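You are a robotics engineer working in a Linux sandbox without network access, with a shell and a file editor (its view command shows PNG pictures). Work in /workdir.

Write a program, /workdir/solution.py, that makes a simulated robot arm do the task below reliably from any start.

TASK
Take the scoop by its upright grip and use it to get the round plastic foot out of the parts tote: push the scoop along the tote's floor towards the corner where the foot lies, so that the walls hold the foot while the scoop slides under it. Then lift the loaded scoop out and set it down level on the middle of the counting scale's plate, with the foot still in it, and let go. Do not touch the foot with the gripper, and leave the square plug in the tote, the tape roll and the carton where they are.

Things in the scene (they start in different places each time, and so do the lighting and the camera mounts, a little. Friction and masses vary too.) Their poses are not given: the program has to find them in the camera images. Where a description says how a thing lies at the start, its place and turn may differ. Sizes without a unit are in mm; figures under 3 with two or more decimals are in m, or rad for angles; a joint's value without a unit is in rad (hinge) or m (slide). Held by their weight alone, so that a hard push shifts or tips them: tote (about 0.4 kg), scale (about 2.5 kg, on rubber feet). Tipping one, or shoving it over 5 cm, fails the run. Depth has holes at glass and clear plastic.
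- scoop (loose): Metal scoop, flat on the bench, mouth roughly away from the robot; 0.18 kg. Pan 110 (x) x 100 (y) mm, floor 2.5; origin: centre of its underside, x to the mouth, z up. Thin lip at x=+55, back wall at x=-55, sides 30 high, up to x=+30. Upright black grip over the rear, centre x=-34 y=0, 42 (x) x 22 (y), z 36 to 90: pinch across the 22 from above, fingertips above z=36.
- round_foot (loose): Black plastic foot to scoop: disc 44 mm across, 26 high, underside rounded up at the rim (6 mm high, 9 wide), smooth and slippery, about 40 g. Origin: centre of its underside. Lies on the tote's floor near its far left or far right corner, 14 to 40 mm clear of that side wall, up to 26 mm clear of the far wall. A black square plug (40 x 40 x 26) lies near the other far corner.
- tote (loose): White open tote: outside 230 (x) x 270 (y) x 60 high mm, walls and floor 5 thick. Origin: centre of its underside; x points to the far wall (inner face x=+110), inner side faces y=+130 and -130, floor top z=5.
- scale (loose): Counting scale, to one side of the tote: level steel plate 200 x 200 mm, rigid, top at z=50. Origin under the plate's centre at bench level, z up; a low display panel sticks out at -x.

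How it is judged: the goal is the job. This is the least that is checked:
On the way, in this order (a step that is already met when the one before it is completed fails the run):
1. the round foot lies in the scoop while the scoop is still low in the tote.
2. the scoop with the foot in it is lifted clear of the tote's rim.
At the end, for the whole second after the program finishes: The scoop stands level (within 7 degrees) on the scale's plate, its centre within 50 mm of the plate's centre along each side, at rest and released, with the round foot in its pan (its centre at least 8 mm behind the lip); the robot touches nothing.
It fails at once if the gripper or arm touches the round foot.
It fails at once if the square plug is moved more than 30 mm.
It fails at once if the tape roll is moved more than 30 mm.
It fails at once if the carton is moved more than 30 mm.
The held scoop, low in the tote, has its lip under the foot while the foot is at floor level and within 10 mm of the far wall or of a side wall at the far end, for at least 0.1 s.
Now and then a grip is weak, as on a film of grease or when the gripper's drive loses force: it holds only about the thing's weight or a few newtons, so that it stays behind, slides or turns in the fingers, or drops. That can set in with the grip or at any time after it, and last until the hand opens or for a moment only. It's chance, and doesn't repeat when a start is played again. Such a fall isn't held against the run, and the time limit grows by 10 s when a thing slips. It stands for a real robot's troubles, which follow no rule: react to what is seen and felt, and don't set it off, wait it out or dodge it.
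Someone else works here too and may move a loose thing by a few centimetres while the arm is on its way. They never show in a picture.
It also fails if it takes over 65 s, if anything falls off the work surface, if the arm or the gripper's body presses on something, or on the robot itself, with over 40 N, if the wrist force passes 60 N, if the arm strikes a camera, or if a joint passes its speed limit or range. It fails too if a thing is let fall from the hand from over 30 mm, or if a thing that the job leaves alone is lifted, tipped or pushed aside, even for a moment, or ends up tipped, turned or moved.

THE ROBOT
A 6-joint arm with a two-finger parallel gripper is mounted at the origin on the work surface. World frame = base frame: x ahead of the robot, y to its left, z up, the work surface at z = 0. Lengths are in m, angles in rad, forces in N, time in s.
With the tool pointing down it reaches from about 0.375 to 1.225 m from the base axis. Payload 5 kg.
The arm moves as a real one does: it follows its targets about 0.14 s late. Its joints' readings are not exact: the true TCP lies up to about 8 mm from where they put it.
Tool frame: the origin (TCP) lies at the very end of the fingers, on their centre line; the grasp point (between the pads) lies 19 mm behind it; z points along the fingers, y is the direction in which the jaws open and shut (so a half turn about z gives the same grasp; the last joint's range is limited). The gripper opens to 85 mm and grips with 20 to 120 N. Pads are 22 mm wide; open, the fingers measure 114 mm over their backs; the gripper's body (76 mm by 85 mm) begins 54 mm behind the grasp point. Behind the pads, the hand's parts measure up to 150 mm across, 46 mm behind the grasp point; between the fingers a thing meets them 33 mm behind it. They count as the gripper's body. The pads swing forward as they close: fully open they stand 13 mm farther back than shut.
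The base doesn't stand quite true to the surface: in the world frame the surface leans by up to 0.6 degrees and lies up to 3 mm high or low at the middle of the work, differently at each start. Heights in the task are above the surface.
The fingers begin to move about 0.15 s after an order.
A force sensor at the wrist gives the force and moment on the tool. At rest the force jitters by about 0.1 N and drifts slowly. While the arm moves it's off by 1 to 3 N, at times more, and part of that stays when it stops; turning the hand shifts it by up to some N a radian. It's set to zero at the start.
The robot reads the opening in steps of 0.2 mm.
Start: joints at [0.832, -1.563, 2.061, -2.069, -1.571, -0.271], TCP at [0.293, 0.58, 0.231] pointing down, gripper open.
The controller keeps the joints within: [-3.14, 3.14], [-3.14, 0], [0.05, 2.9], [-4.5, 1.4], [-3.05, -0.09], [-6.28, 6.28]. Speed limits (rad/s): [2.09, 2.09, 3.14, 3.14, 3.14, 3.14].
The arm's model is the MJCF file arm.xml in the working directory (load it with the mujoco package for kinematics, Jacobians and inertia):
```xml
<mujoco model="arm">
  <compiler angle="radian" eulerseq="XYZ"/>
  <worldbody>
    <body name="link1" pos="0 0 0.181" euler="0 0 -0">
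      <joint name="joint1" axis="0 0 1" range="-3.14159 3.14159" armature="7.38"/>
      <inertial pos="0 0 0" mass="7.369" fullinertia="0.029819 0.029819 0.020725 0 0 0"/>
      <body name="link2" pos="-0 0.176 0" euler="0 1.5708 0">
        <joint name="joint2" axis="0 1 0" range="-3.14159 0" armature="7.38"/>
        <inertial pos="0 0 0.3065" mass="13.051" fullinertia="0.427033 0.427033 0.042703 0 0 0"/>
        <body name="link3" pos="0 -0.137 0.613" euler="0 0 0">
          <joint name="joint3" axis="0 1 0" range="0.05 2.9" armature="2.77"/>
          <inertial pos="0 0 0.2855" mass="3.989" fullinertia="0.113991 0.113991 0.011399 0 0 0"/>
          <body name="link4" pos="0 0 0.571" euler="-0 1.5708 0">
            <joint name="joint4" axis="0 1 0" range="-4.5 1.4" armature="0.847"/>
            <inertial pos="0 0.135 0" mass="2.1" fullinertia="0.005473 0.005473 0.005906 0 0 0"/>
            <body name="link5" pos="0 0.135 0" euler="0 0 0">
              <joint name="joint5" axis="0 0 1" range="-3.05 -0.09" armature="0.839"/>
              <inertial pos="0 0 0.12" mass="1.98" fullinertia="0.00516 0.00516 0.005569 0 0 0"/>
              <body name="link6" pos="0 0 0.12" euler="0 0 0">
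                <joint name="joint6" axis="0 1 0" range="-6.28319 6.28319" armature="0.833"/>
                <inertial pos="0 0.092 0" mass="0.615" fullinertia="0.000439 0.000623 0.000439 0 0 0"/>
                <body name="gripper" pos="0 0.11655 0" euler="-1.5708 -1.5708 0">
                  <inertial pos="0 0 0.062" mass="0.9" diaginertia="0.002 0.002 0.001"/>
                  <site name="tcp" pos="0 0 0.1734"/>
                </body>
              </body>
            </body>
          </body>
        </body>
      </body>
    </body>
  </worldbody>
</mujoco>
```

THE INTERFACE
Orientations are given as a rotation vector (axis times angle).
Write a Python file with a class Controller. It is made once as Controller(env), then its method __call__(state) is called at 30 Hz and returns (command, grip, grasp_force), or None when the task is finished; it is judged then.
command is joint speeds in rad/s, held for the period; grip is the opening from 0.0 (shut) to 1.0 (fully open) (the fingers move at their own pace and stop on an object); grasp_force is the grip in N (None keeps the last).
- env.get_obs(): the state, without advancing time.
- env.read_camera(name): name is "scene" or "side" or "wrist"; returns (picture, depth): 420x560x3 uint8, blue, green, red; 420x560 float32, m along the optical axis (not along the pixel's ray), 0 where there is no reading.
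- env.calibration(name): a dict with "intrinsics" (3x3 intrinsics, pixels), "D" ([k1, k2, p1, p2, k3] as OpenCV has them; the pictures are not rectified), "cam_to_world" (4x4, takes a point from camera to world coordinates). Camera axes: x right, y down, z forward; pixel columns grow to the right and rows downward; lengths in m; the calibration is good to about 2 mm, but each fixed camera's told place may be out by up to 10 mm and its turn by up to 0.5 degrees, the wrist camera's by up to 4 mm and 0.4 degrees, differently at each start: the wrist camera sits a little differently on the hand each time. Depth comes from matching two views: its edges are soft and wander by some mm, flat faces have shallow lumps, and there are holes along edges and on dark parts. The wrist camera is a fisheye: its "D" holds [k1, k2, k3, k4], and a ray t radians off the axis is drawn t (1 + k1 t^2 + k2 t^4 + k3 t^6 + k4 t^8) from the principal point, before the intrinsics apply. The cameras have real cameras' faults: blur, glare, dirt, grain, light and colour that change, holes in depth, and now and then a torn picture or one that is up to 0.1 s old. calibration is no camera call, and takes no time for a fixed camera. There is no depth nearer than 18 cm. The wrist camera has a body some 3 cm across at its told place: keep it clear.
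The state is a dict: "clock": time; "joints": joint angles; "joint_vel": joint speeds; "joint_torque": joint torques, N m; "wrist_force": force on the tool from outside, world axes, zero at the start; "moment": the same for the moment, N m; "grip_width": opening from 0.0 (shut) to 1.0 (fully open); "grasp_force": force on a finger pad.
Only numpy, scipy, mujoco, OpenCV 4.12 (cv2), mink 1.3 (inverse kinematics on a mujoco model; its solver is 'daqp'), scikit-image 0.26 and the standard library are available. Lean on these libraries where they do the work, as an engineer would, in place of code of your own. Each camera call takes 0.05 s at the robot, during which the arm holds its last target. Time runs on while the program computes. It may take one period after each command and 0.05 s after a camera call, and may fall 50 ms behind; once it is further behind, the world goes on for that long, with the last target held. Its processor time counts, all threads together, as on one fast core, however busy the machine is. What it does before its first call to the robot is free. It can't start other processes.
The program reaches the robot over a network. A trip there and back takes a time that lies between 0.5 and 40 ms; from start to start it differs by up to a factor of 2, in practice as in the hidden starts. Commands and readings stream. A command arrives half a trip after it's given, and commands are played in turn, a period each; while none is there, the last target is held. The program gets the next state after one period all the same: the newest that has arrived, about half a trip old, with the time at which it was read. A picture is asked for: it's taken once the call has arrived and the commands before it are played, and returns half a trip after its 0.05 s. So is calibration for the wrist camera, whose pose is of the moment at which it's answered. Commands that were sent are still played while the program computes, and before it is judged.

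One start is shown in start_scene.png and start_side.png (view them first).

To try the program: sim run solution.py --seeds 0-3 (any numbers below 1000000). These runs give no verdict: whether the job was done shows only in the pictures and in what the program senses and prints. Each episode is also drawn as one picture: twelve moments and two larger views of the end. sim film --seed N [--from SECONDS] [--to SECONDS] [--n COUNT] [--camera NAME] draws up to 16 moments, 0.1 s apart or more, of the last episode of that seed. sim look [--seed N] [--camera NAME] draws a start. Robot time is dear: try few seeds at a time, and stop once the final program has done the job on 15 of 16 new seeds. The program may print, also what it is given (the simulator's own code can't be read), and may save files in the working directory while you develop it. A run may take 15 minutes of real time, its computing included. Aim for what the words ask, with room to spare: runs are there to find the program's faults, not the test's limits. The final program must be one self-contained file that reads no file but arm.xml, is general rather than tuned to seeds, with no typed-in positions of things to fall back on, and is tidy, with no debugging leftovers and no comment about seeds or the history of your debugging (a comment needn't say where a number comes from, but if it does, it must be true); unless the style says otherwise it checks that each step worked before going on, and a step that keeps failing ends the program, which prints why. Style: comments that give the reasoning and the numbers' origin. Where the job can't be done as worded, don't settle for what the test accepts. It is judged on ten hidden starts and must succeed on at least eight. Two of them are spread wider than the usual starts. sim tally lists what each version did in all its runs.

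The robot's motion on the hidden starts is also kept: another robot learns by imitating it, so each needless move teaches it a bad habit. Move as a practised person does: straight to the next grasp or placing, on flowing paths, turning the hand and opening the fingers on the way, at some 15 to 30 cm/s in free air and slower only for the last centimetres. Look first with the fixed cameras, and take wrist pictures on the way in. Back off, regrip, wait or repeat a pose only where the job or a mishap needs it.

View /workdir/start_scene.png

View /workdir/start_side.png

```bash
cd /workdir; ls -la; cat arm.xml | head -5; sim --help; sim run --help; nproc; python -V
```

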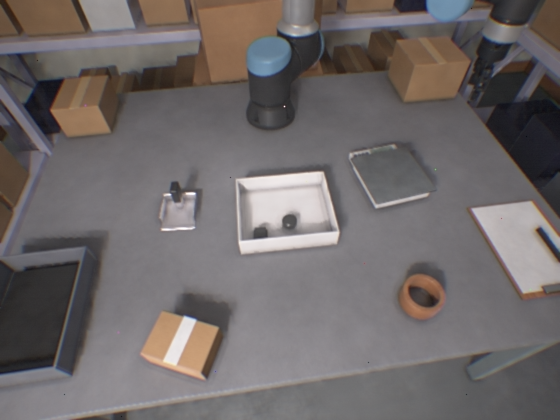

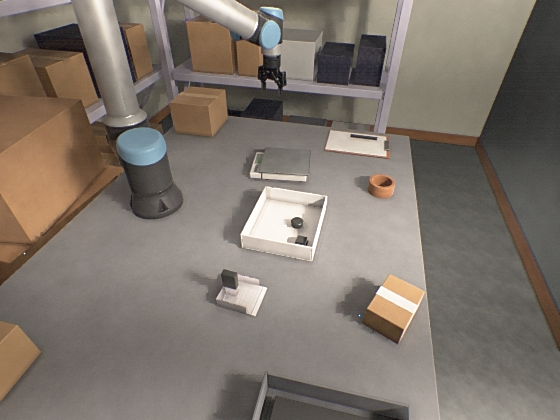

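```text
total 576
drwxr-xr-x  3 agent agent   4096 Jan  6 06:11 .
drwxr-xr-x 23 root  root    4096 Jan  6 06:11 ..
-rw-r--r--  1 agent agent   1916 Jan  1  1970 arm.xml
drwxr-xr-x  2 agent agent   4096 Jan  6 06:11 pics
-rw-r--r--  1 agent agent 242458 Jan  1  1970 start_scene.png
-rw-r--r--  1 agent agent 324103 Jan  1  1970 start_side.png
<mujoco model="arm">
  <compiler angle="radian" eulerseq="XYZ"/>
  <worldbody>
    <body name="link1" pos="0 0 0.181" euler="0 0 -0">
      <joint name="joint1" axis="0 0 1" range="-3.14159 3.14159" armature="7.38"/>
usage: sim [-h] {run,look,film,tally} ...

positional arguments:
  {run,look,film,tally}

options:
  -h, --help            show this help message and exit
usage: sim run [-h] [--seeds SEEDS] [--film] program

positional arguments:
  program

options:
  -h, --help     show this help message and exit
  --seeds SEEDS
  --film
4
Python 3.13.15
```

```bash
cd /workdir; sim look --help; sim film --help; sim tally; ls pics; for s in 1 2 3; do sim look --seed $s; done; sim look --seed 1 --camera wrist; ls pics
```

```text
usage: sim look [-h] [--seed SEED] [--camera CAMERA]

options:
  -h, --help       show this help message and exit
  --seed SEED
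  --camera CAMERA
usage: sim film [-h] [--seed SEED] [--from START] [--to STOP] [--n N]
                [--camera CAMERA]

options:
  -h, --help       show this help message and exit
  --seed SEED
  --from START
  --to STOP
  --n N
  --camera CAMERA
no runs yet
picture: /workdir/pics/look_1.png
picture: /workdir/pics/look_2.png
picture: /workdir/pics/look_3.png
picture: /workdir/pics/look_4.png
look_1.png
look_2.png
look_3.png
look_4.png
```

View /workdir/pics/look_1.png

View /workdir/pics/look_2.png

View /workdir/pics/look_3.png

View /workdir/pics/look_4.png

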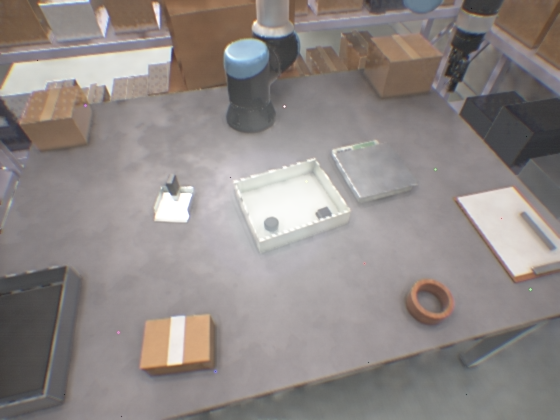

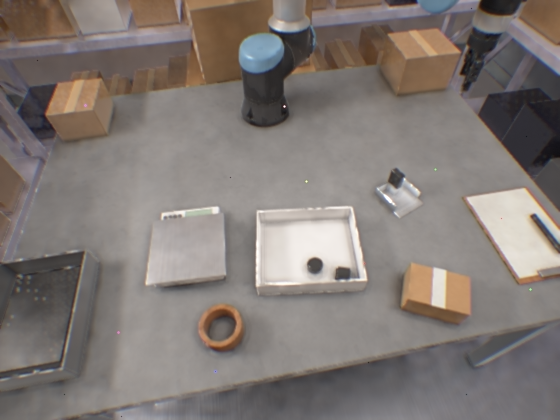

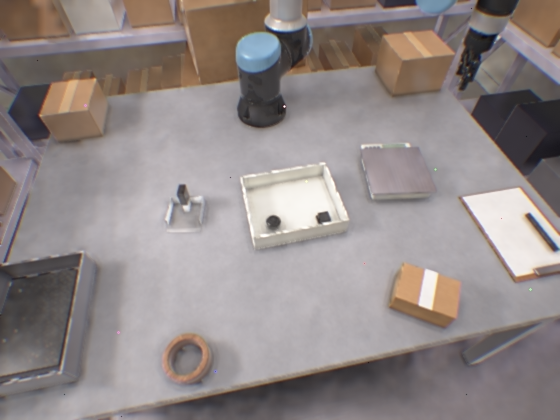

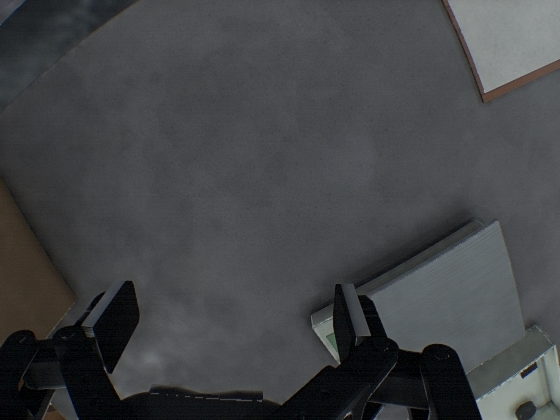

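```bash
cd /workdir; mkdir -p data; cat > grab.py <<'E'
import numpy as np, pickle, time, os
class Controller:
    def __init__(s, env): s.env=env; s.n=0
    def __call__(s, st):
        d={'st':st}
        for k in range(2):
            for c in ('scene','side','wrist'):
                if c=='wrist' and k: continue
                d[c,k]=s.env.read_camera(c); d[c]=s.env.calibration(c)
        d['st2']=s.env.get_obs()
        n=len([f for f in os.listdir('data') if f.startswith('g')])
        fn='data/g%d_%d.pkl'%(time.time()*1000,os.getpid())
        pickle.dump(d,open(fn,'wb'))
        print(fn, st, d['st2']['clock'], [d[c] for c in ('scene','side','wrist')])
        return None
E
sim run grab.py --seeds 0-0; ls data
```

```text
seed 0: ran (1.55 s)
  peaks (forces smoothed over 0.04 s; joint_speed as a share of its limit): {'wrist_N': 0.03, 'joint_speed': 0.0}
  printed:
    data/g1799215986139_1108.pkl {'clock': 0.0, 'joints': array([ 0.83199885, -1.56330043,  2.06120207, -2.06879952, -1.57080037,
           -0.27100327]), 'joint_vel': array([ 0.00080797, -0.00064477, -0.0015639 , -0.0011107 , -0.00186729,
            0.00012754]), 'joint_torque': array([-2.84781009e-02, -4.26525008e+01, -4.11560973e+01, -4.10448735e+00,
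           -1.64986465e-02,  6.39897865e-03]), 'wrist_force': array([0., 0., 0.]), 'moment': array([-6.29932471e-05, -8.86335112e-04,  5.36153327e-04]), 'grasp_force': 0.0, 'grip_width': 0.9995316159250586} 0.25 [{'intrinsics': array([[341.50375,   0.     , 284.65375],
           [  0.     , 341.0225 , 210.17375],
           [  0.     ,   0.     ,   1.     ]]), 'D': array([-0.05142,  0.05872, -0.00047,  0.00085, -0.01933]), 'cam_to_world': array([[ 0.19125756,  0.78182454, -0.59343992,  1.09491675],
           [ 0.98146277, -0.14475161,  0.1256097 , -0.12226687],
           [ 0.01230336, -0.60646299, -0.79501652,  0.83820419],
           [ 0.        ,  0.        ,  0.        ,  1.        ]])}, {'intrinsics': array([[342.97375,   0.     , 283.70875],
           [  0.     , 342.57125, 212.5975 ],
           [  0.     ,   0.     ,   1.     ]]), 'D': array([-5.293e-02,  5.821e-02,  7.000e-05,  2.400e-04, -1.911e-02]), 'cam_to_world': array([[ 0.97950195,  0.13155695, -0.15254083,  0.68559404],
           [ 0.20134991, -0.61747373,  0.76038439, -0.87316762],
           [ 0.00584389, -0.77551207, -0.6313057 ,  0.7580538 ],
           [ 0.        ,  0.        ,  0.        ,  1.        ]])}, {'intrinsics': array([[366.8875,   0.    , 279.5   ],
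           [  0.    , 366.625 , 209.5   ],
           [  0.    ,   0.    ,   1.    ]]), 'D': array([-0.012,  0.   ,  0.   ,  0.   ]), 'cam_to_world': array([[ 8.92797196e-01, -4.26337012e-01, -1.45430117e-01,
             3.46909123e-01],
           [-4.50458655e-01, -8.45280772e-01, -2.87380266e-01,
             6.45823087e-01],
           [-4.08437382e-04,  3.22082551e-01, -9.46711500e-01,
             3.74491332e-01],
           [ 0.00000000e+00,  0.00000000e+00,  0.00000000e+00,
             1.00000000e+00]])}]
1 run
g1799215986139_1108.pkl
```

```bash
cd /workdir; mv data/g1799* data/s0.pkl; sed -i 's/print(fn, st.*/print(fn)/' grab.py; sim run grab.py --seeds 1-11 > o.txt; python - <<'E'
import re,os
t=open('o.txt').read()
for s,f in re.findall(r'seed (\d+):.*?(data/g\S+)',t,re.S): os.rename(f,'data/s%s.pkl'%s)
E
ls data pics; cat > v.py <<'E'
import pickle,cv2,numpy as np
def cloud(img,dep,cal,fish=False):
    h,w=dep.shape; u,v=np.meshgrid(np.arange(w),np.arange(h)); p=np.stack([u,v],-1).reshape(-1,1,2).astype(float)
    r=(cv2.fisheye.undistortPoints(p,cal['intrinsics'],cal['D']) if fish else cv2.undistortPoints(p,cal['intrinsics'],cal['D'])).reshape(h,w,2)
    P=np.dstack([r,np.ones((h,w))])*dep[...,None]; T=cal['cam_to_world']; W=P@T[:3,:3].T+T[:3,3]; W[dep==0]=np.nan; return W
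def hm(W,lo=-.01,hi=.1):
    c=cv2.applyColorMap(np.clip(np.nan_to_num((W[...,2]-lo)/(hi-lo))*255,0,255).astype('u1'),cv2.COLORMAP_TURBO); c[np.isnan(W[...,2])]=255; return c
if __name__=='__main__':
  for nm,ss in (('a',(0,1,2)),):
    rows=[]
    for s in ss:
        d=pickle.load(open(f'data/s{s}.pkl','rb')); r=[]
        for c in('scene','side'):
            W=cloud(*d[c,0],d[c]); r+=[d[c,0][0][100:400,80:500],hm(W)[100:400,80:500]]
        rows.append(np.hstack(r))
    cv2.imwrite(nm+'.png',np.vstack(rows))
  ims=[pickle.load(open(f'data/s{s}.pkl','rb'))['side',0][0] for s in range(12)]
  cv2.imwrite('b.png',np.vstack([np.hstack(ims[i:i+3]) for i in range(0,12,3)]))
E
python v.py
```

View /workdir/a.png

View /workdir/b.png

```text
data:
s0.pkl
s1.pkl
s10.pkl
s11.pkl
s2.pkl
s3.pkl
s4.pkl
s5.pkl
s6.pkl
s7.pkl
s8.pkl
s9.pkl

pics:
look_1.png
look_2.png
look_3.png
look_4.png
```

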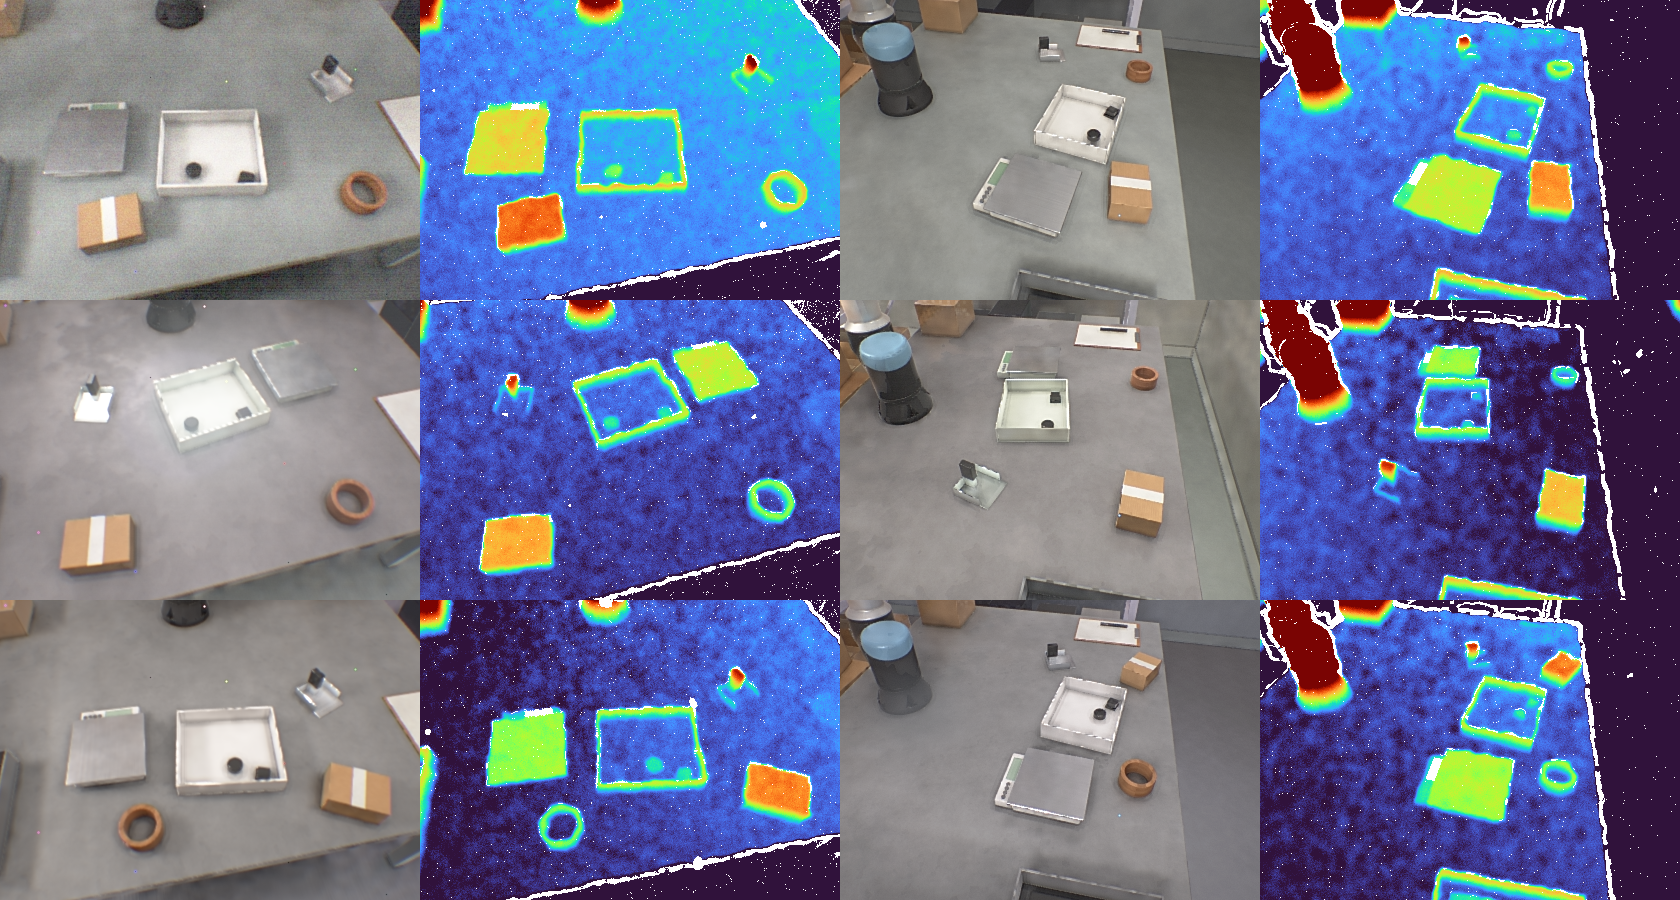

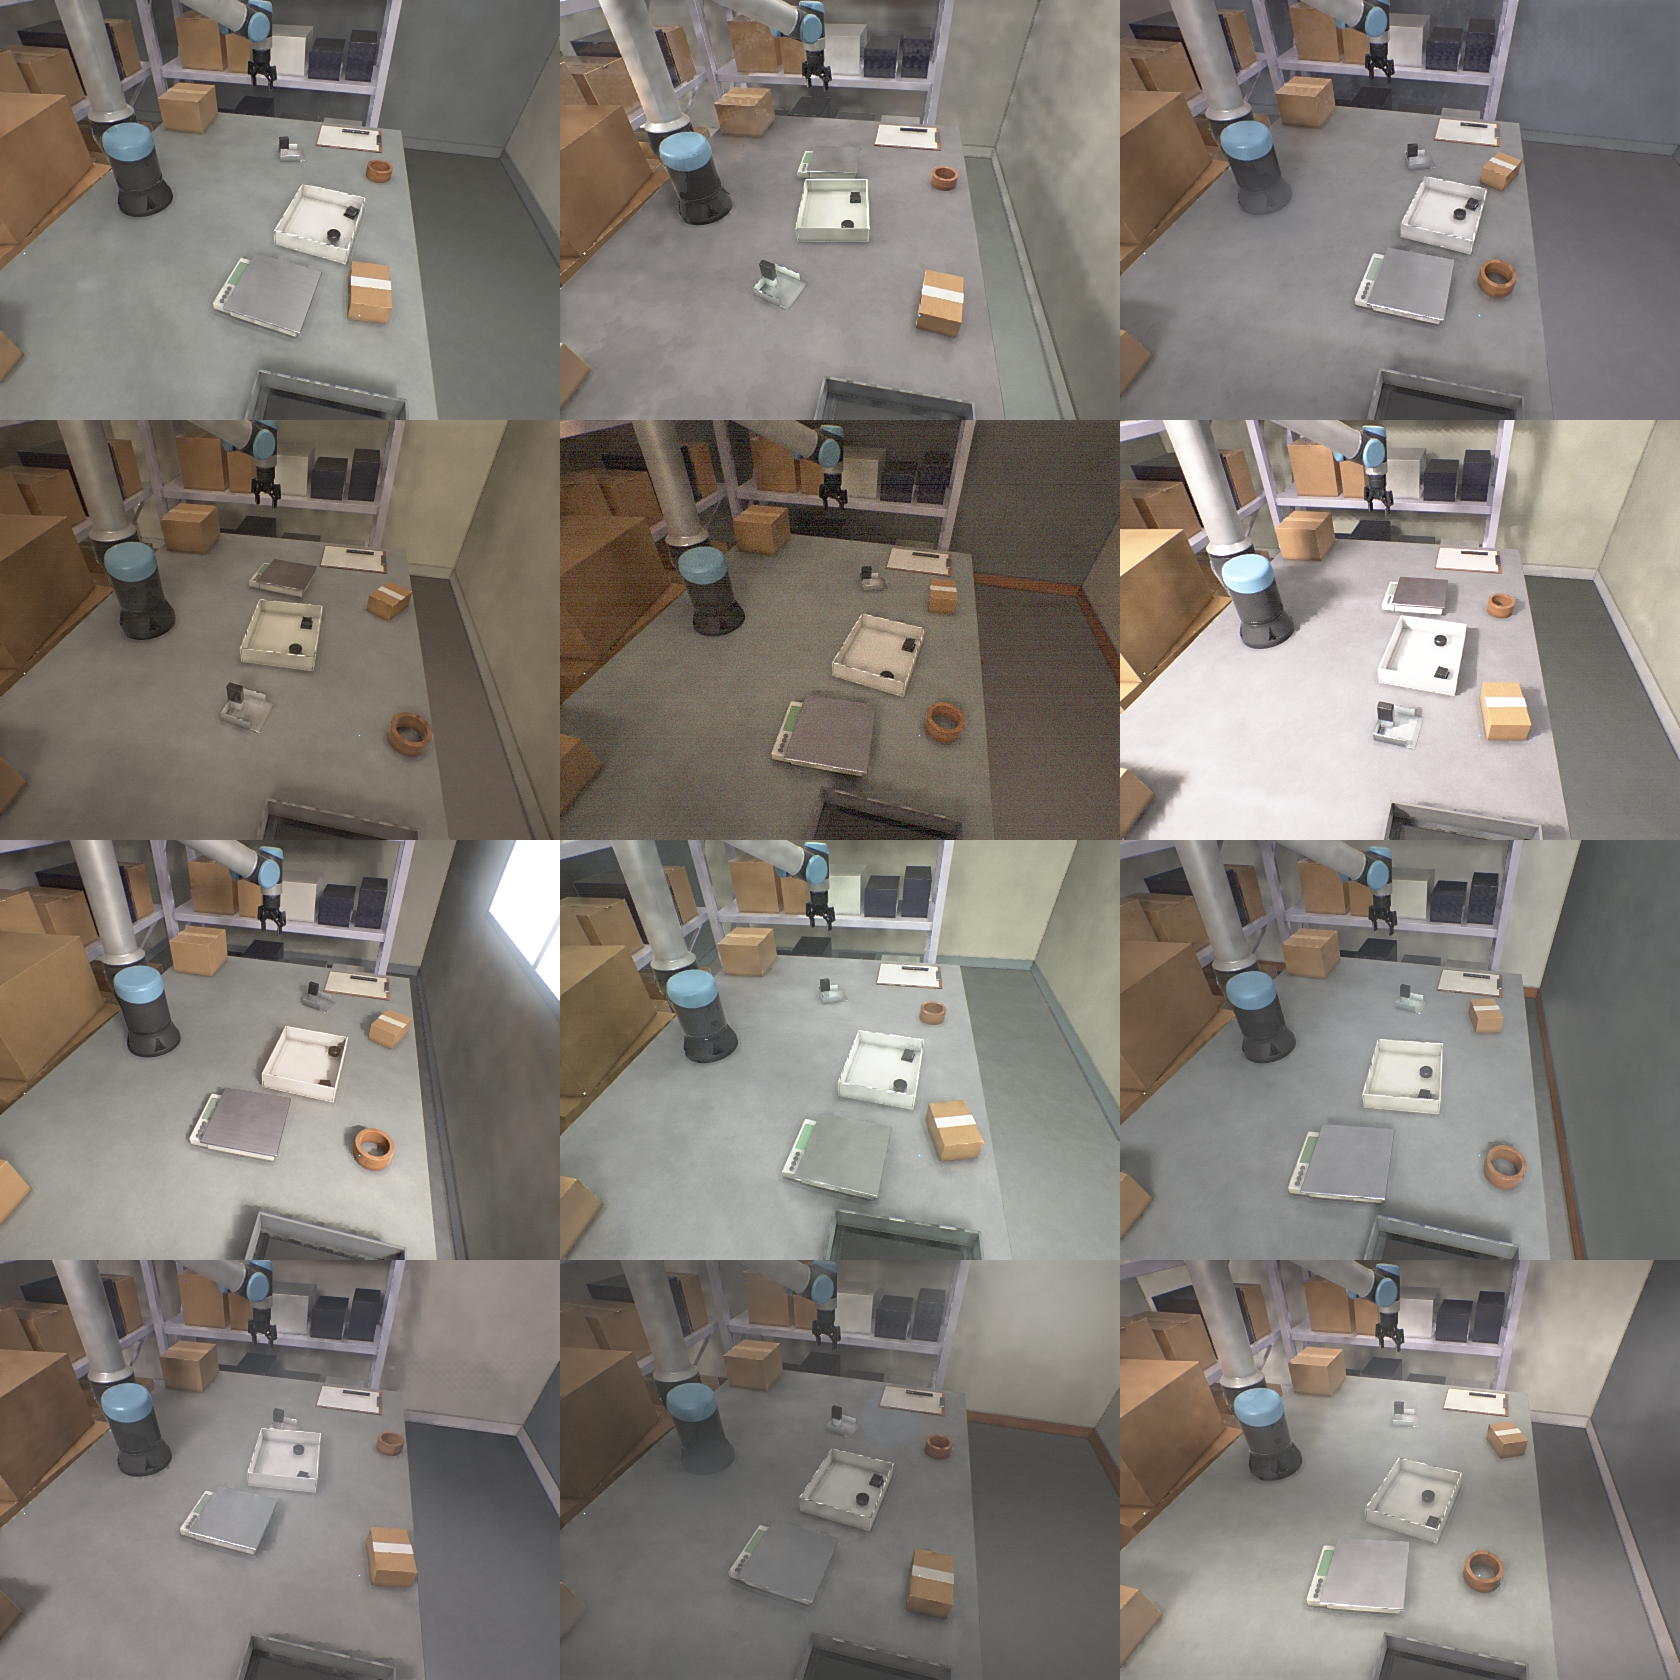

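```bash
cd /workdir; cat > c.py <<'E'
import pickle,cv2,numpy as np,time
from v import cloud
def plane(W):
    P=W[::6,::6].reshape(-1,3); P=P[np.isfinite(P[:,2])]
    P=P[(abs(P[:,2])<.03)&(P[:,0]>.2)&(P[:,0]<.9)&(abs(P[:,1])<.6)]
    A=np.c_[P[:,:2],np.ones(len(P))]; c=np.array([0,0,np.median(P[:,2])])
    for t in(.015,.008,.005,.004):
        k=abs(A@c-P[:,2])<t; c=np.linalg.lstsq(A[k],P[k,2],rcond=None)[0]
    return c
def ortho(img,cal,c,h,res=.002,x=(.2,.95),y=(-.6,.6)):
    X,Y=np.meshgrid(np.arange(*x,res),np.arange(*y,res),indexing='ij'); P=np.dstack([X,Y,c[0]*X+c[1]*Y+c[2]+h])
    T=cal['cam_to_world']; Q=(P-T[:3,3])@T[:3,:3]
    uv=cv2.projectPoints(Q.reshape(-1,3),np.zeros(3),np.zeros(3),cal['intrinsics'],cal['D'])[0].reshape(*X.shape,2).astype('f4')
    return cv2.remap(img,uv,None,cv2.INTER_CUBIC)
def top(W,c,res=.004):
    P=W.reshape(-1,3); P=P[np.isfinite(P[:,2])]; h=P[:,2]-P[:,:2]@c[:2]-c[2]
    i=((P[:,0]-.2)/res).astype(int); j=((P[:,1]+.6)/res).astype(int); k=(i>=0)&(i<188)&(j>=0)&(j<300)&(h<.15)
    H=np.full((188,300),-.02); np.maximum.at(H,(i[k],j[k]),h[k]); return H
if __name__=='__main__':
  o=[];o2=[]
  for s in range(12):
    d=pickle.load(open(f'data/s{s}.pkl','rb')); Hs=[]
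    for n in('scene','side'):
        W=cloud(*d[n,0],d[n]); c=plane(W); print(s,n,c.round(4)); Hs.append(top(W,c))
        if n=='scene': o.append(ortho(d[n,0][0],d[n],c,.031))
    o2.append(cv2.resize(cv2.applyColorMap(np.clip((np.maximum(*Hs)+.02)/.12*255,0,255).astype('u1'),cv2.COLORMAP_TURBO),None,fx=2,fy=2,interpolation=0))
  for n,ims in(('a',o),('b',o2)): cv2.imwrite(n+'.png',np.vstack([np.hstack(ims[i:i+3]) for i in range(0,12,3)]))
E
python c.py
```

View /workdir/a.png

View /workdir/b.png

```text
0 scene [-0.0063  0.0119  0.0143]
0 side [-0.0082  0.0106  0.0093]
1 scene [-0.0081  0.0026  0.0036]
1 side [-0.0128 -0.002   0.0013]
2 scene [ 0.0009  0.0146 -0.0029]
2 side [ 0.0081  0.0107 -0.0046]
3 scene [ 0.0101  0.0006 -0.0085]
3 side [ 0.011  -0.0047 -0.0156]
4 scene [-0.0121 -0.002   0.0186]
4 side [-0.0112  0.0022  0.0034]
5 scene [-0.0043  0.0037  0.0101]
5 side [ 0.0012  0.0136 -0.0012]
6 scene [-0.0037  0.0049  0.007 ]
6 side [-0.0001  0.0017  0.0019]
7 scene [-0.0004  0.0101  0.0066]
7 side [0.0035 0.01   0.0008]
8 scene [ 0.0006 -0.0067 -0.004 ]
8 side [-0.0058 -0.0049  0.0027]
9 scene [-0.0052  0.0036  0.    ]
9 side [-0.0117  0.0041 -0.0029]
10 scene [-0.0037  0.0093  0.0061]
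10 side [-0.0107  0.0101  0.0093]
11 scene [-0.0007 -0.0047 -0.0031]
11 side [0.0043 0.0003 0.0052]
```

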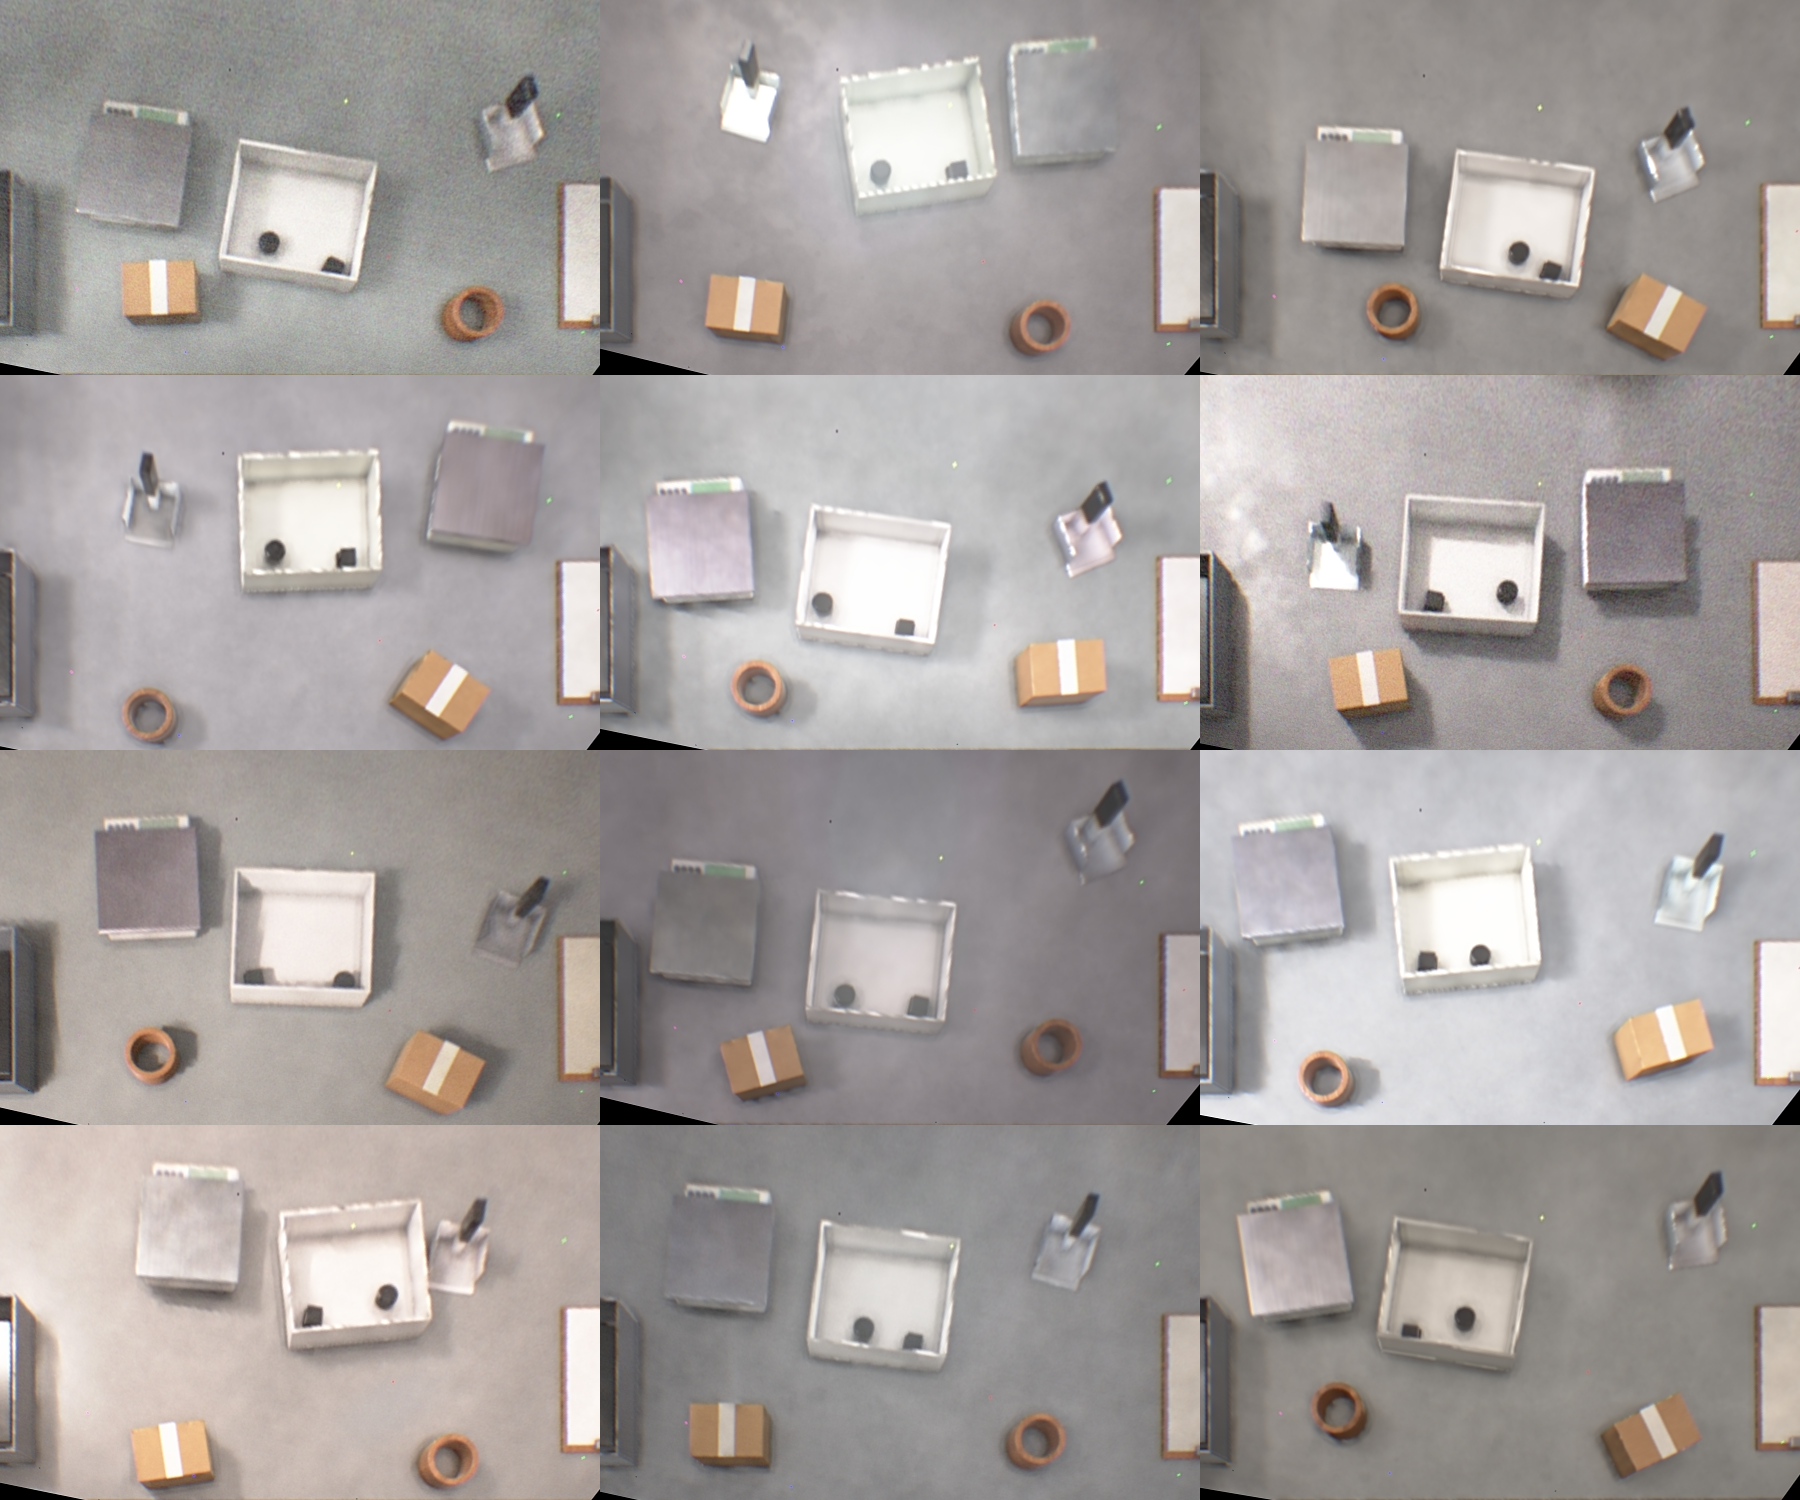

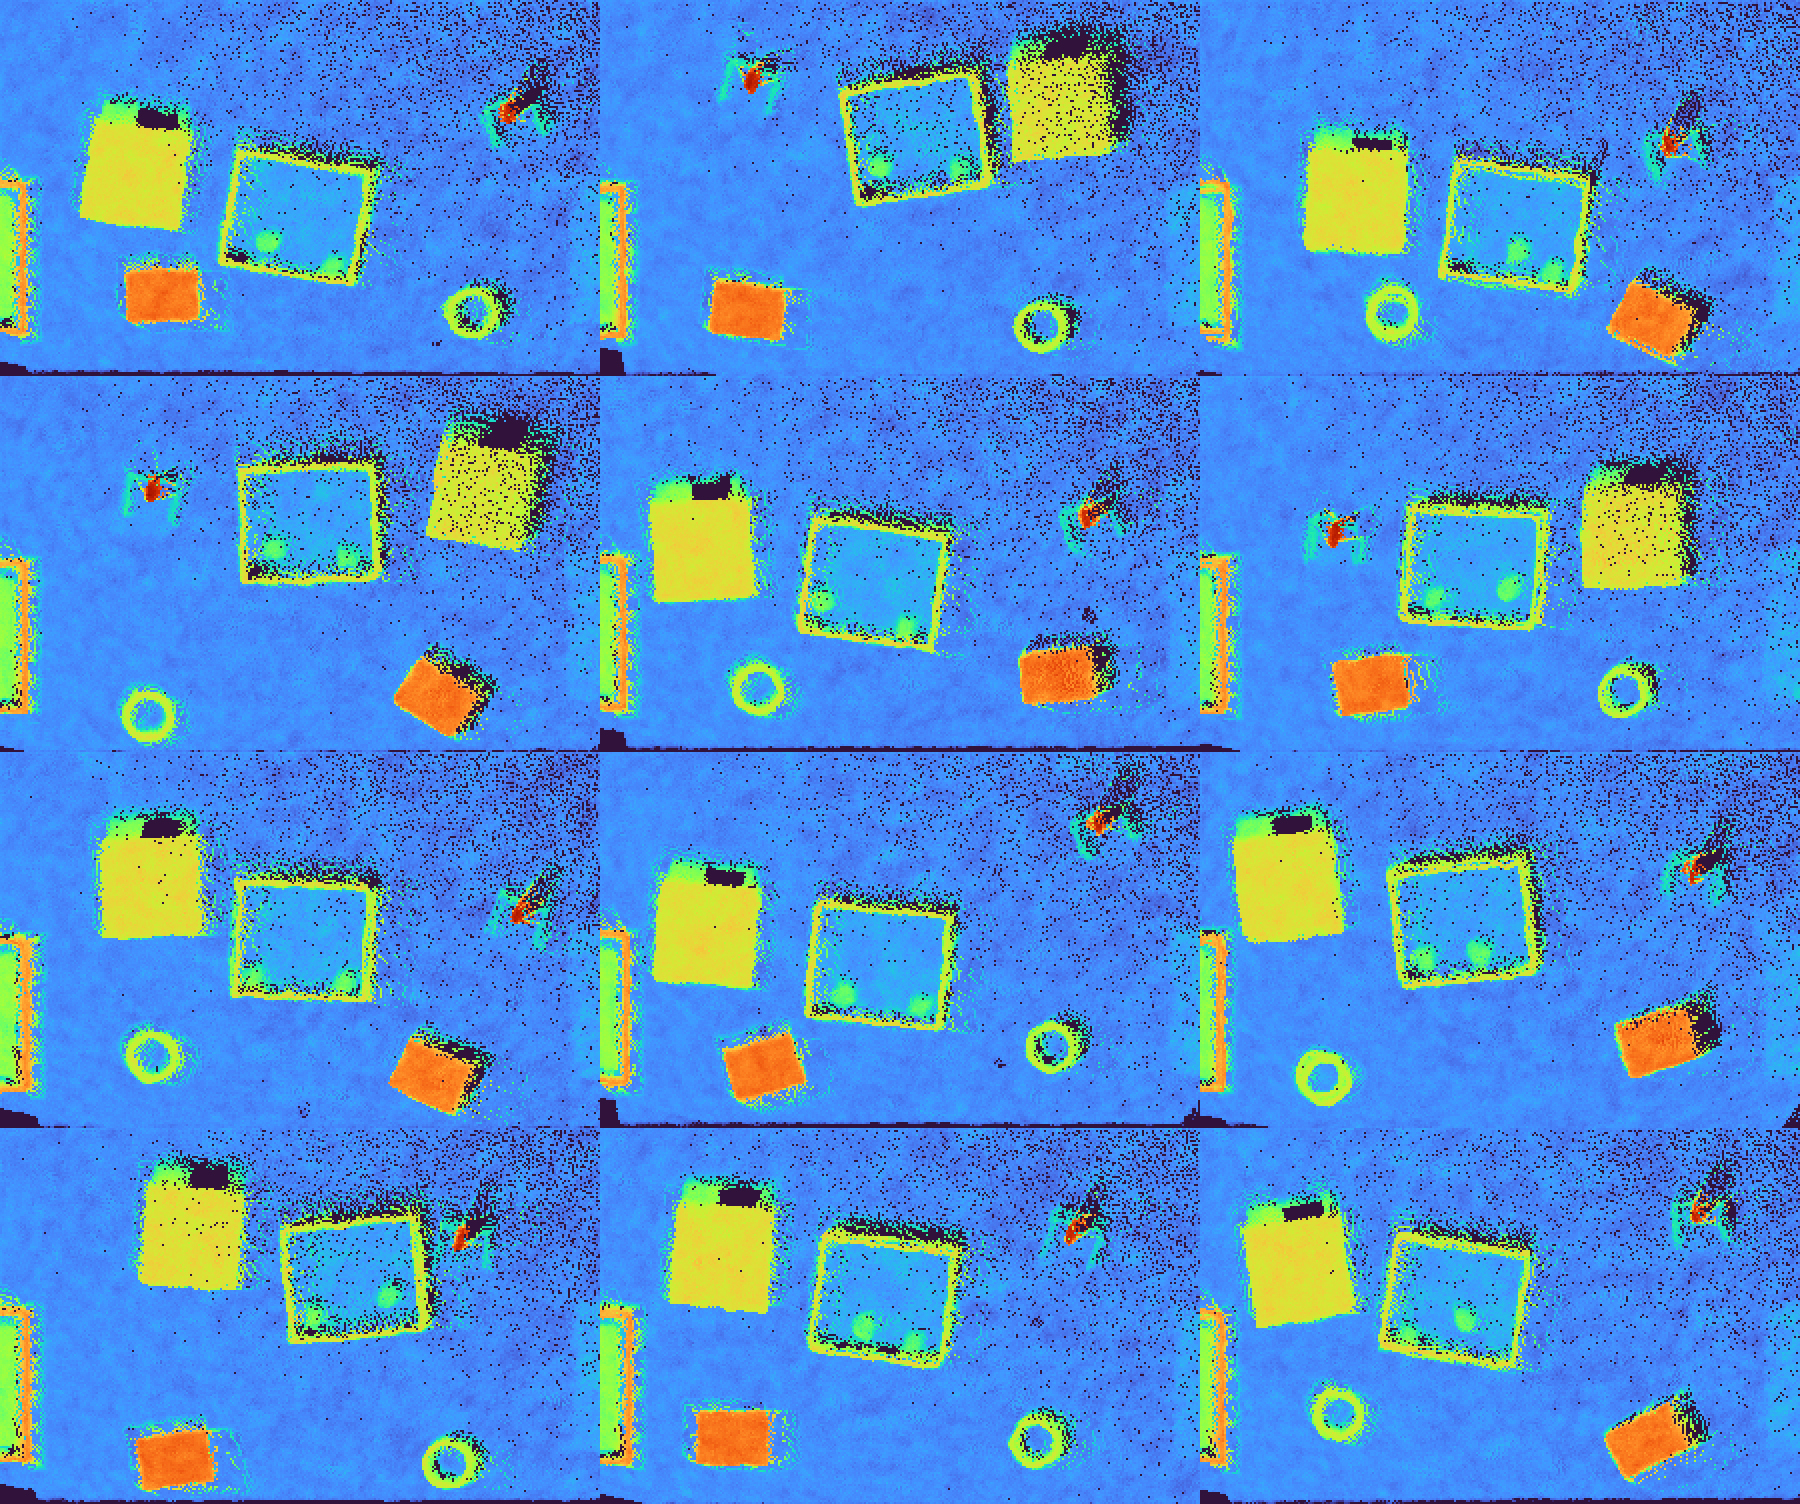

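```bash
cd /workdir; cat > base.py <<'E'
import cv2, mink, mujoco, numpy as np
from scipy.spatial.transform import Rotation
DT=1/30
CELL=.005; AREA=np.array([[.15,-.7],[.95,.7]])
def rays(cal,fish):
    u,v=np.meshgrid(np.arange(560.),np.arange(420.)); p=np.stack([u,v],-1).reshape(-1,1,2)
    r=(cv2.fisheye if fish else cv2).undistortPoints(p,cal['intrinsics'],cal['D']).reshape(420,560,2)
    return np.dstack([r,np.ones((420,560))])
def plane(P):
    P=P[::20]; P=P[abs(P[:,2])<.035]
    A=np.c_[P[:,:2],np.ones(len(P))]; c=np.array([0,0,np.median(P[:,2])])
    for t in(.015,.008,.005,.004):
        k=abs(A@c-P[:,2])<t; c=np.linalg.lstsq(A[k],P[k,2],rcond=None)[0]
    return c
def hmap(views):
    sh=np.round((AREA[1]-AREA[0])/CELL).astype(int); H=np.full(sh,-1,'f4'); cs=[]
    for dep,cal,r in views:
        T=cal['cam_to_world']; P=(r*dep[...,None])[dep>0]@T[:3,:3].T+T[:3,3]
        P=P[((P[:,:2]>AREA[0])&(P[:,:2]<AREA[1])).all(1)]
        c=plane(P); cs.append(c); h=P[:,2]-P[:,:2]@c[:2]-c[2]; k=h<.12
        ij=((P[k,:2]-AREA[0])/CELL).astype(int); np.maximum.at(H,tuple(ij.T),h[k].astype('f4'))
    H=np.where(H<-.5,cv2.dilate(H,np.ones((3,3))),H)
    return np.maximum(H,0),np.mean(cs,0)
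def tote_h(x,y):
    d=np.maximum(abs(x)-.1125,abs(y)-.1325)
    return np.where(abs(d)<.007,.052,.008),(abs(d)<.007)|((d<-.02)&(x<.03))
def scale_h(x,y):
    d=np.maximum(abs(x),abs(y))-.1
    return np.where(d<.003,.052,.005),(d<0)|((d>.008)&(d<.02)&(x>-.08))
def scoop_h(x,y):
    grip=(abs(x+.034)<.021)&(abs(y)<.011); side=(abs(abs(y)-.049)<.006)&(x>-.055)&(x<.03)
    low=((x>0)&(x<.06)&(abs(y)<.036))|((x>.04)&(x<.06)&(abs(y)<.055))|((abs(y)>.06)&(abs(y)<.068)&(abs(x)<.05))
    return np.where(grip,.085,np.where(side,.028,.005)),grip|side|low
def match(H,fn,R,yaws):
    n=int(R/CELL); g=np.arange(-n,n+1)*CELL; X,Y=np.meshgrid(g,g,indexing='ij'); best=(9,)
    Hp=np.pad(H,n//2); o=n-n//2
    for a in yaws:
        T,M=fn(np.cos(a)*X+np.sin(a)*Y,-np.sin(a)*X+np.cos(a)*Y); M=M.astype('f4'); T=T.astype('f4')
        e=(cv2.matchTemplate(Hp*Hp,M,cv2.TM_CCORR)-2*cv2.matchTemplate(Hp,T*M,cv2.TM_CCORR)+(T*T*M).sum())/M.sum()
        i=np.unravel_index(e.argmin(),e.shape)
        if e[i]<best[0]: best=(e[i],np.r_[AREA[0]+(np.array(i)+o+.5)*CELL,a])
    return np.sqrt(max(best[0],0)),best[1]
def coarse(H):
    return [match(H,f,R,np.radians(np.arange(-a,a+1,s))) for f,R,a,s in((tote_h,.19,32,2),(scale_h,.17,32,4),(scoop_h,.09,60,5))]
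def hand_R(yaw,pitch=0):
    return Rotation.from_euler('ZY',[yaw,pitch]).as_matrix()@np.diag([1.,-1,-1])
if __name__=='__main__':
    import pickle,time
    m=mujoco.MjModel.from_xml_path('arm.xml'); D=mujoco.MjData(m)
    for s in range(12):
        d=pickle.load(open(f'data/s{s}.pkl','rb')); v=[(d[n,0][1],d[n],rays(d[n],0)) for n in('scene','side')]
        t=time.process_time(); H,c=hmap(v); t1=time.process_time(); r=coarse(H)
        print(s,[(round(float(e),4),p.round(3).tolist()) for e,p in r],round(t1-t,2),round(time.process_time()-t1,2))
        D.qpos[:]=d['st']['joints']; mujoco.mj_forward(m,D); T=np.eye(4); T[:3,:3]=D.site_xmat[0].reshape(3,3); T[:3,3]=D.site_xpos[0]
        if s<3: print((np.linalg.inv(T)@d['wrist']['cam_to_world']).round(4),T.round(3))
E
python base.py
```

```text
0 [(0.0066, [0.632, -0.007, -0.14]), (0.0052, [0.548, -0.327, -0.14]), (0.0073, [0.452, 0.433, 0.175])] 0.49 0.49
[[ 5.000e-04 -9.467e-01 -3.222e-01  8.290e-02]
 [ 1.000e+00  6.000e-04 -3.000e-04  1.840e-02]
 [ 4.000e-04 -3.222e-01  9.467e-01 -1.431e-01]
 [ 0.000e+00  0.000e+00  0.000e+00  1.000e+00]] [[ 0.451  0.893  0.     0.293]
 [ 0.893 -0.451  0.     0.58 ]
 [ 0.     0.    -1.     0.231]
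 [ 0.     0.     0.     1.   ]]
1 [(0.0064, [0.473, 0.033, 0.14]), (0.0069, [0.412, 0.322, 0.07]), (0.0062, [0.388, -0.307, -0.349])] 0.49 0.48
[[ 5.000e-04 -9.467e-01 -3.222e-01  8.290e-02]
 [ 1.000e+00  6.000e-04 -3.000e-04  1.840e-02]
 [ 4.000e-04 -3.222e-01  9.467e-01 -1.431e-01]
 [ 0.000e+00  0.000e+00  0.000e+00  1.000e+00]] [[ 0.451  0.893  0.     0.293]
 [ 0.893 -0.451  0.     0.58 ]
 [ 0.     0.    -1.     0.231]
 [ 0.     0.     0.     1.   ]]
2 [(0.0081, [0.653, 0.033, -0.14]), (0.0047, [0.602, -0.287, 0.0]), (0.0102, [0.522, 0.353, 0.349])] 0.42 0.48
[[ 5.000e-04 -9.467e-01 -3.222e-01  8.290e-02]
 [ 1.000e+00  6.000e-04 -3.000e-04  1.840e-02]
 [ 4.000e-04 -3.222e-01  9.467e-01 -1.431e-01]
 [ 0.000e+00  0.000e+00  0.000e+00  1.000e+00]] [[ 0.451  0.893  0.     0.293]
 [ 0.893 -0.451  0.     0.58 ]
 [ 0.     0.    -1.     0.231]
 [ 0.     0.     0.     1.   ]]
3 [(0.0053, [0.493, 0.018, 0.0]), (0.0075, [0.438, 0.373, -0.14]), (0.0062, [0.458, -0.297, -0.175])] 0.47 0.49
4 [(0.0063, [0.612, -0.052, -0.14]), (0.0056, [0.548, -0.397, 0.0]), (0.0084, [0.512, 0.388, 0.349])] 0.45 0.5
5 [(0.0084, [0.578, -0.052, 0.0]), (0.0075, [0.522, 0.273, 0.0]), (0.0083, [0.552, -0.337, -0.175])] 0.52 0.53
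6 [(0.0071, [0.572, 0.008, 0.0]), (0.0062, [0.468, -0.297, 0.0]), (0.0083, [0.548, 0.433, -0.349])] 0.47 0.49
7 [(0.0075, [0.628, -0.042, -0.105]), (0.0042, [0.562, -0.387, -0.07]), (0.0078, [0.372, 0.413, 0.349])] 0.45 0.51
8 [(0.0067, [0.538, -0.072, 0.105]), (0.0049, [0.473, -0.422, 0.14]), (0.008, [0.468, 0.388, -0.175])] 0.45 0.49
9 [(0.0072, [0.502, 0.108, 0.105]), (0.0058, [0.418, -0.212, -0.07]), (0.0107, [0.452, 0.332, 0.087])] 0.54 0.47
10 [(0.0081, [0.538, -0.032, -0.105]), (0.006, [0.458, -0.357, -0.07]), (0.0087, [0.438, 0.342, -0.262])] 0.42 0.44
11 [(0.0085, [0.542, -0.087, -0.14]), (0.0054, [0.483, -0.402, 0.14]), (0.0107, [0.402, 0.403, 0.087])] 0.39 0.47
```

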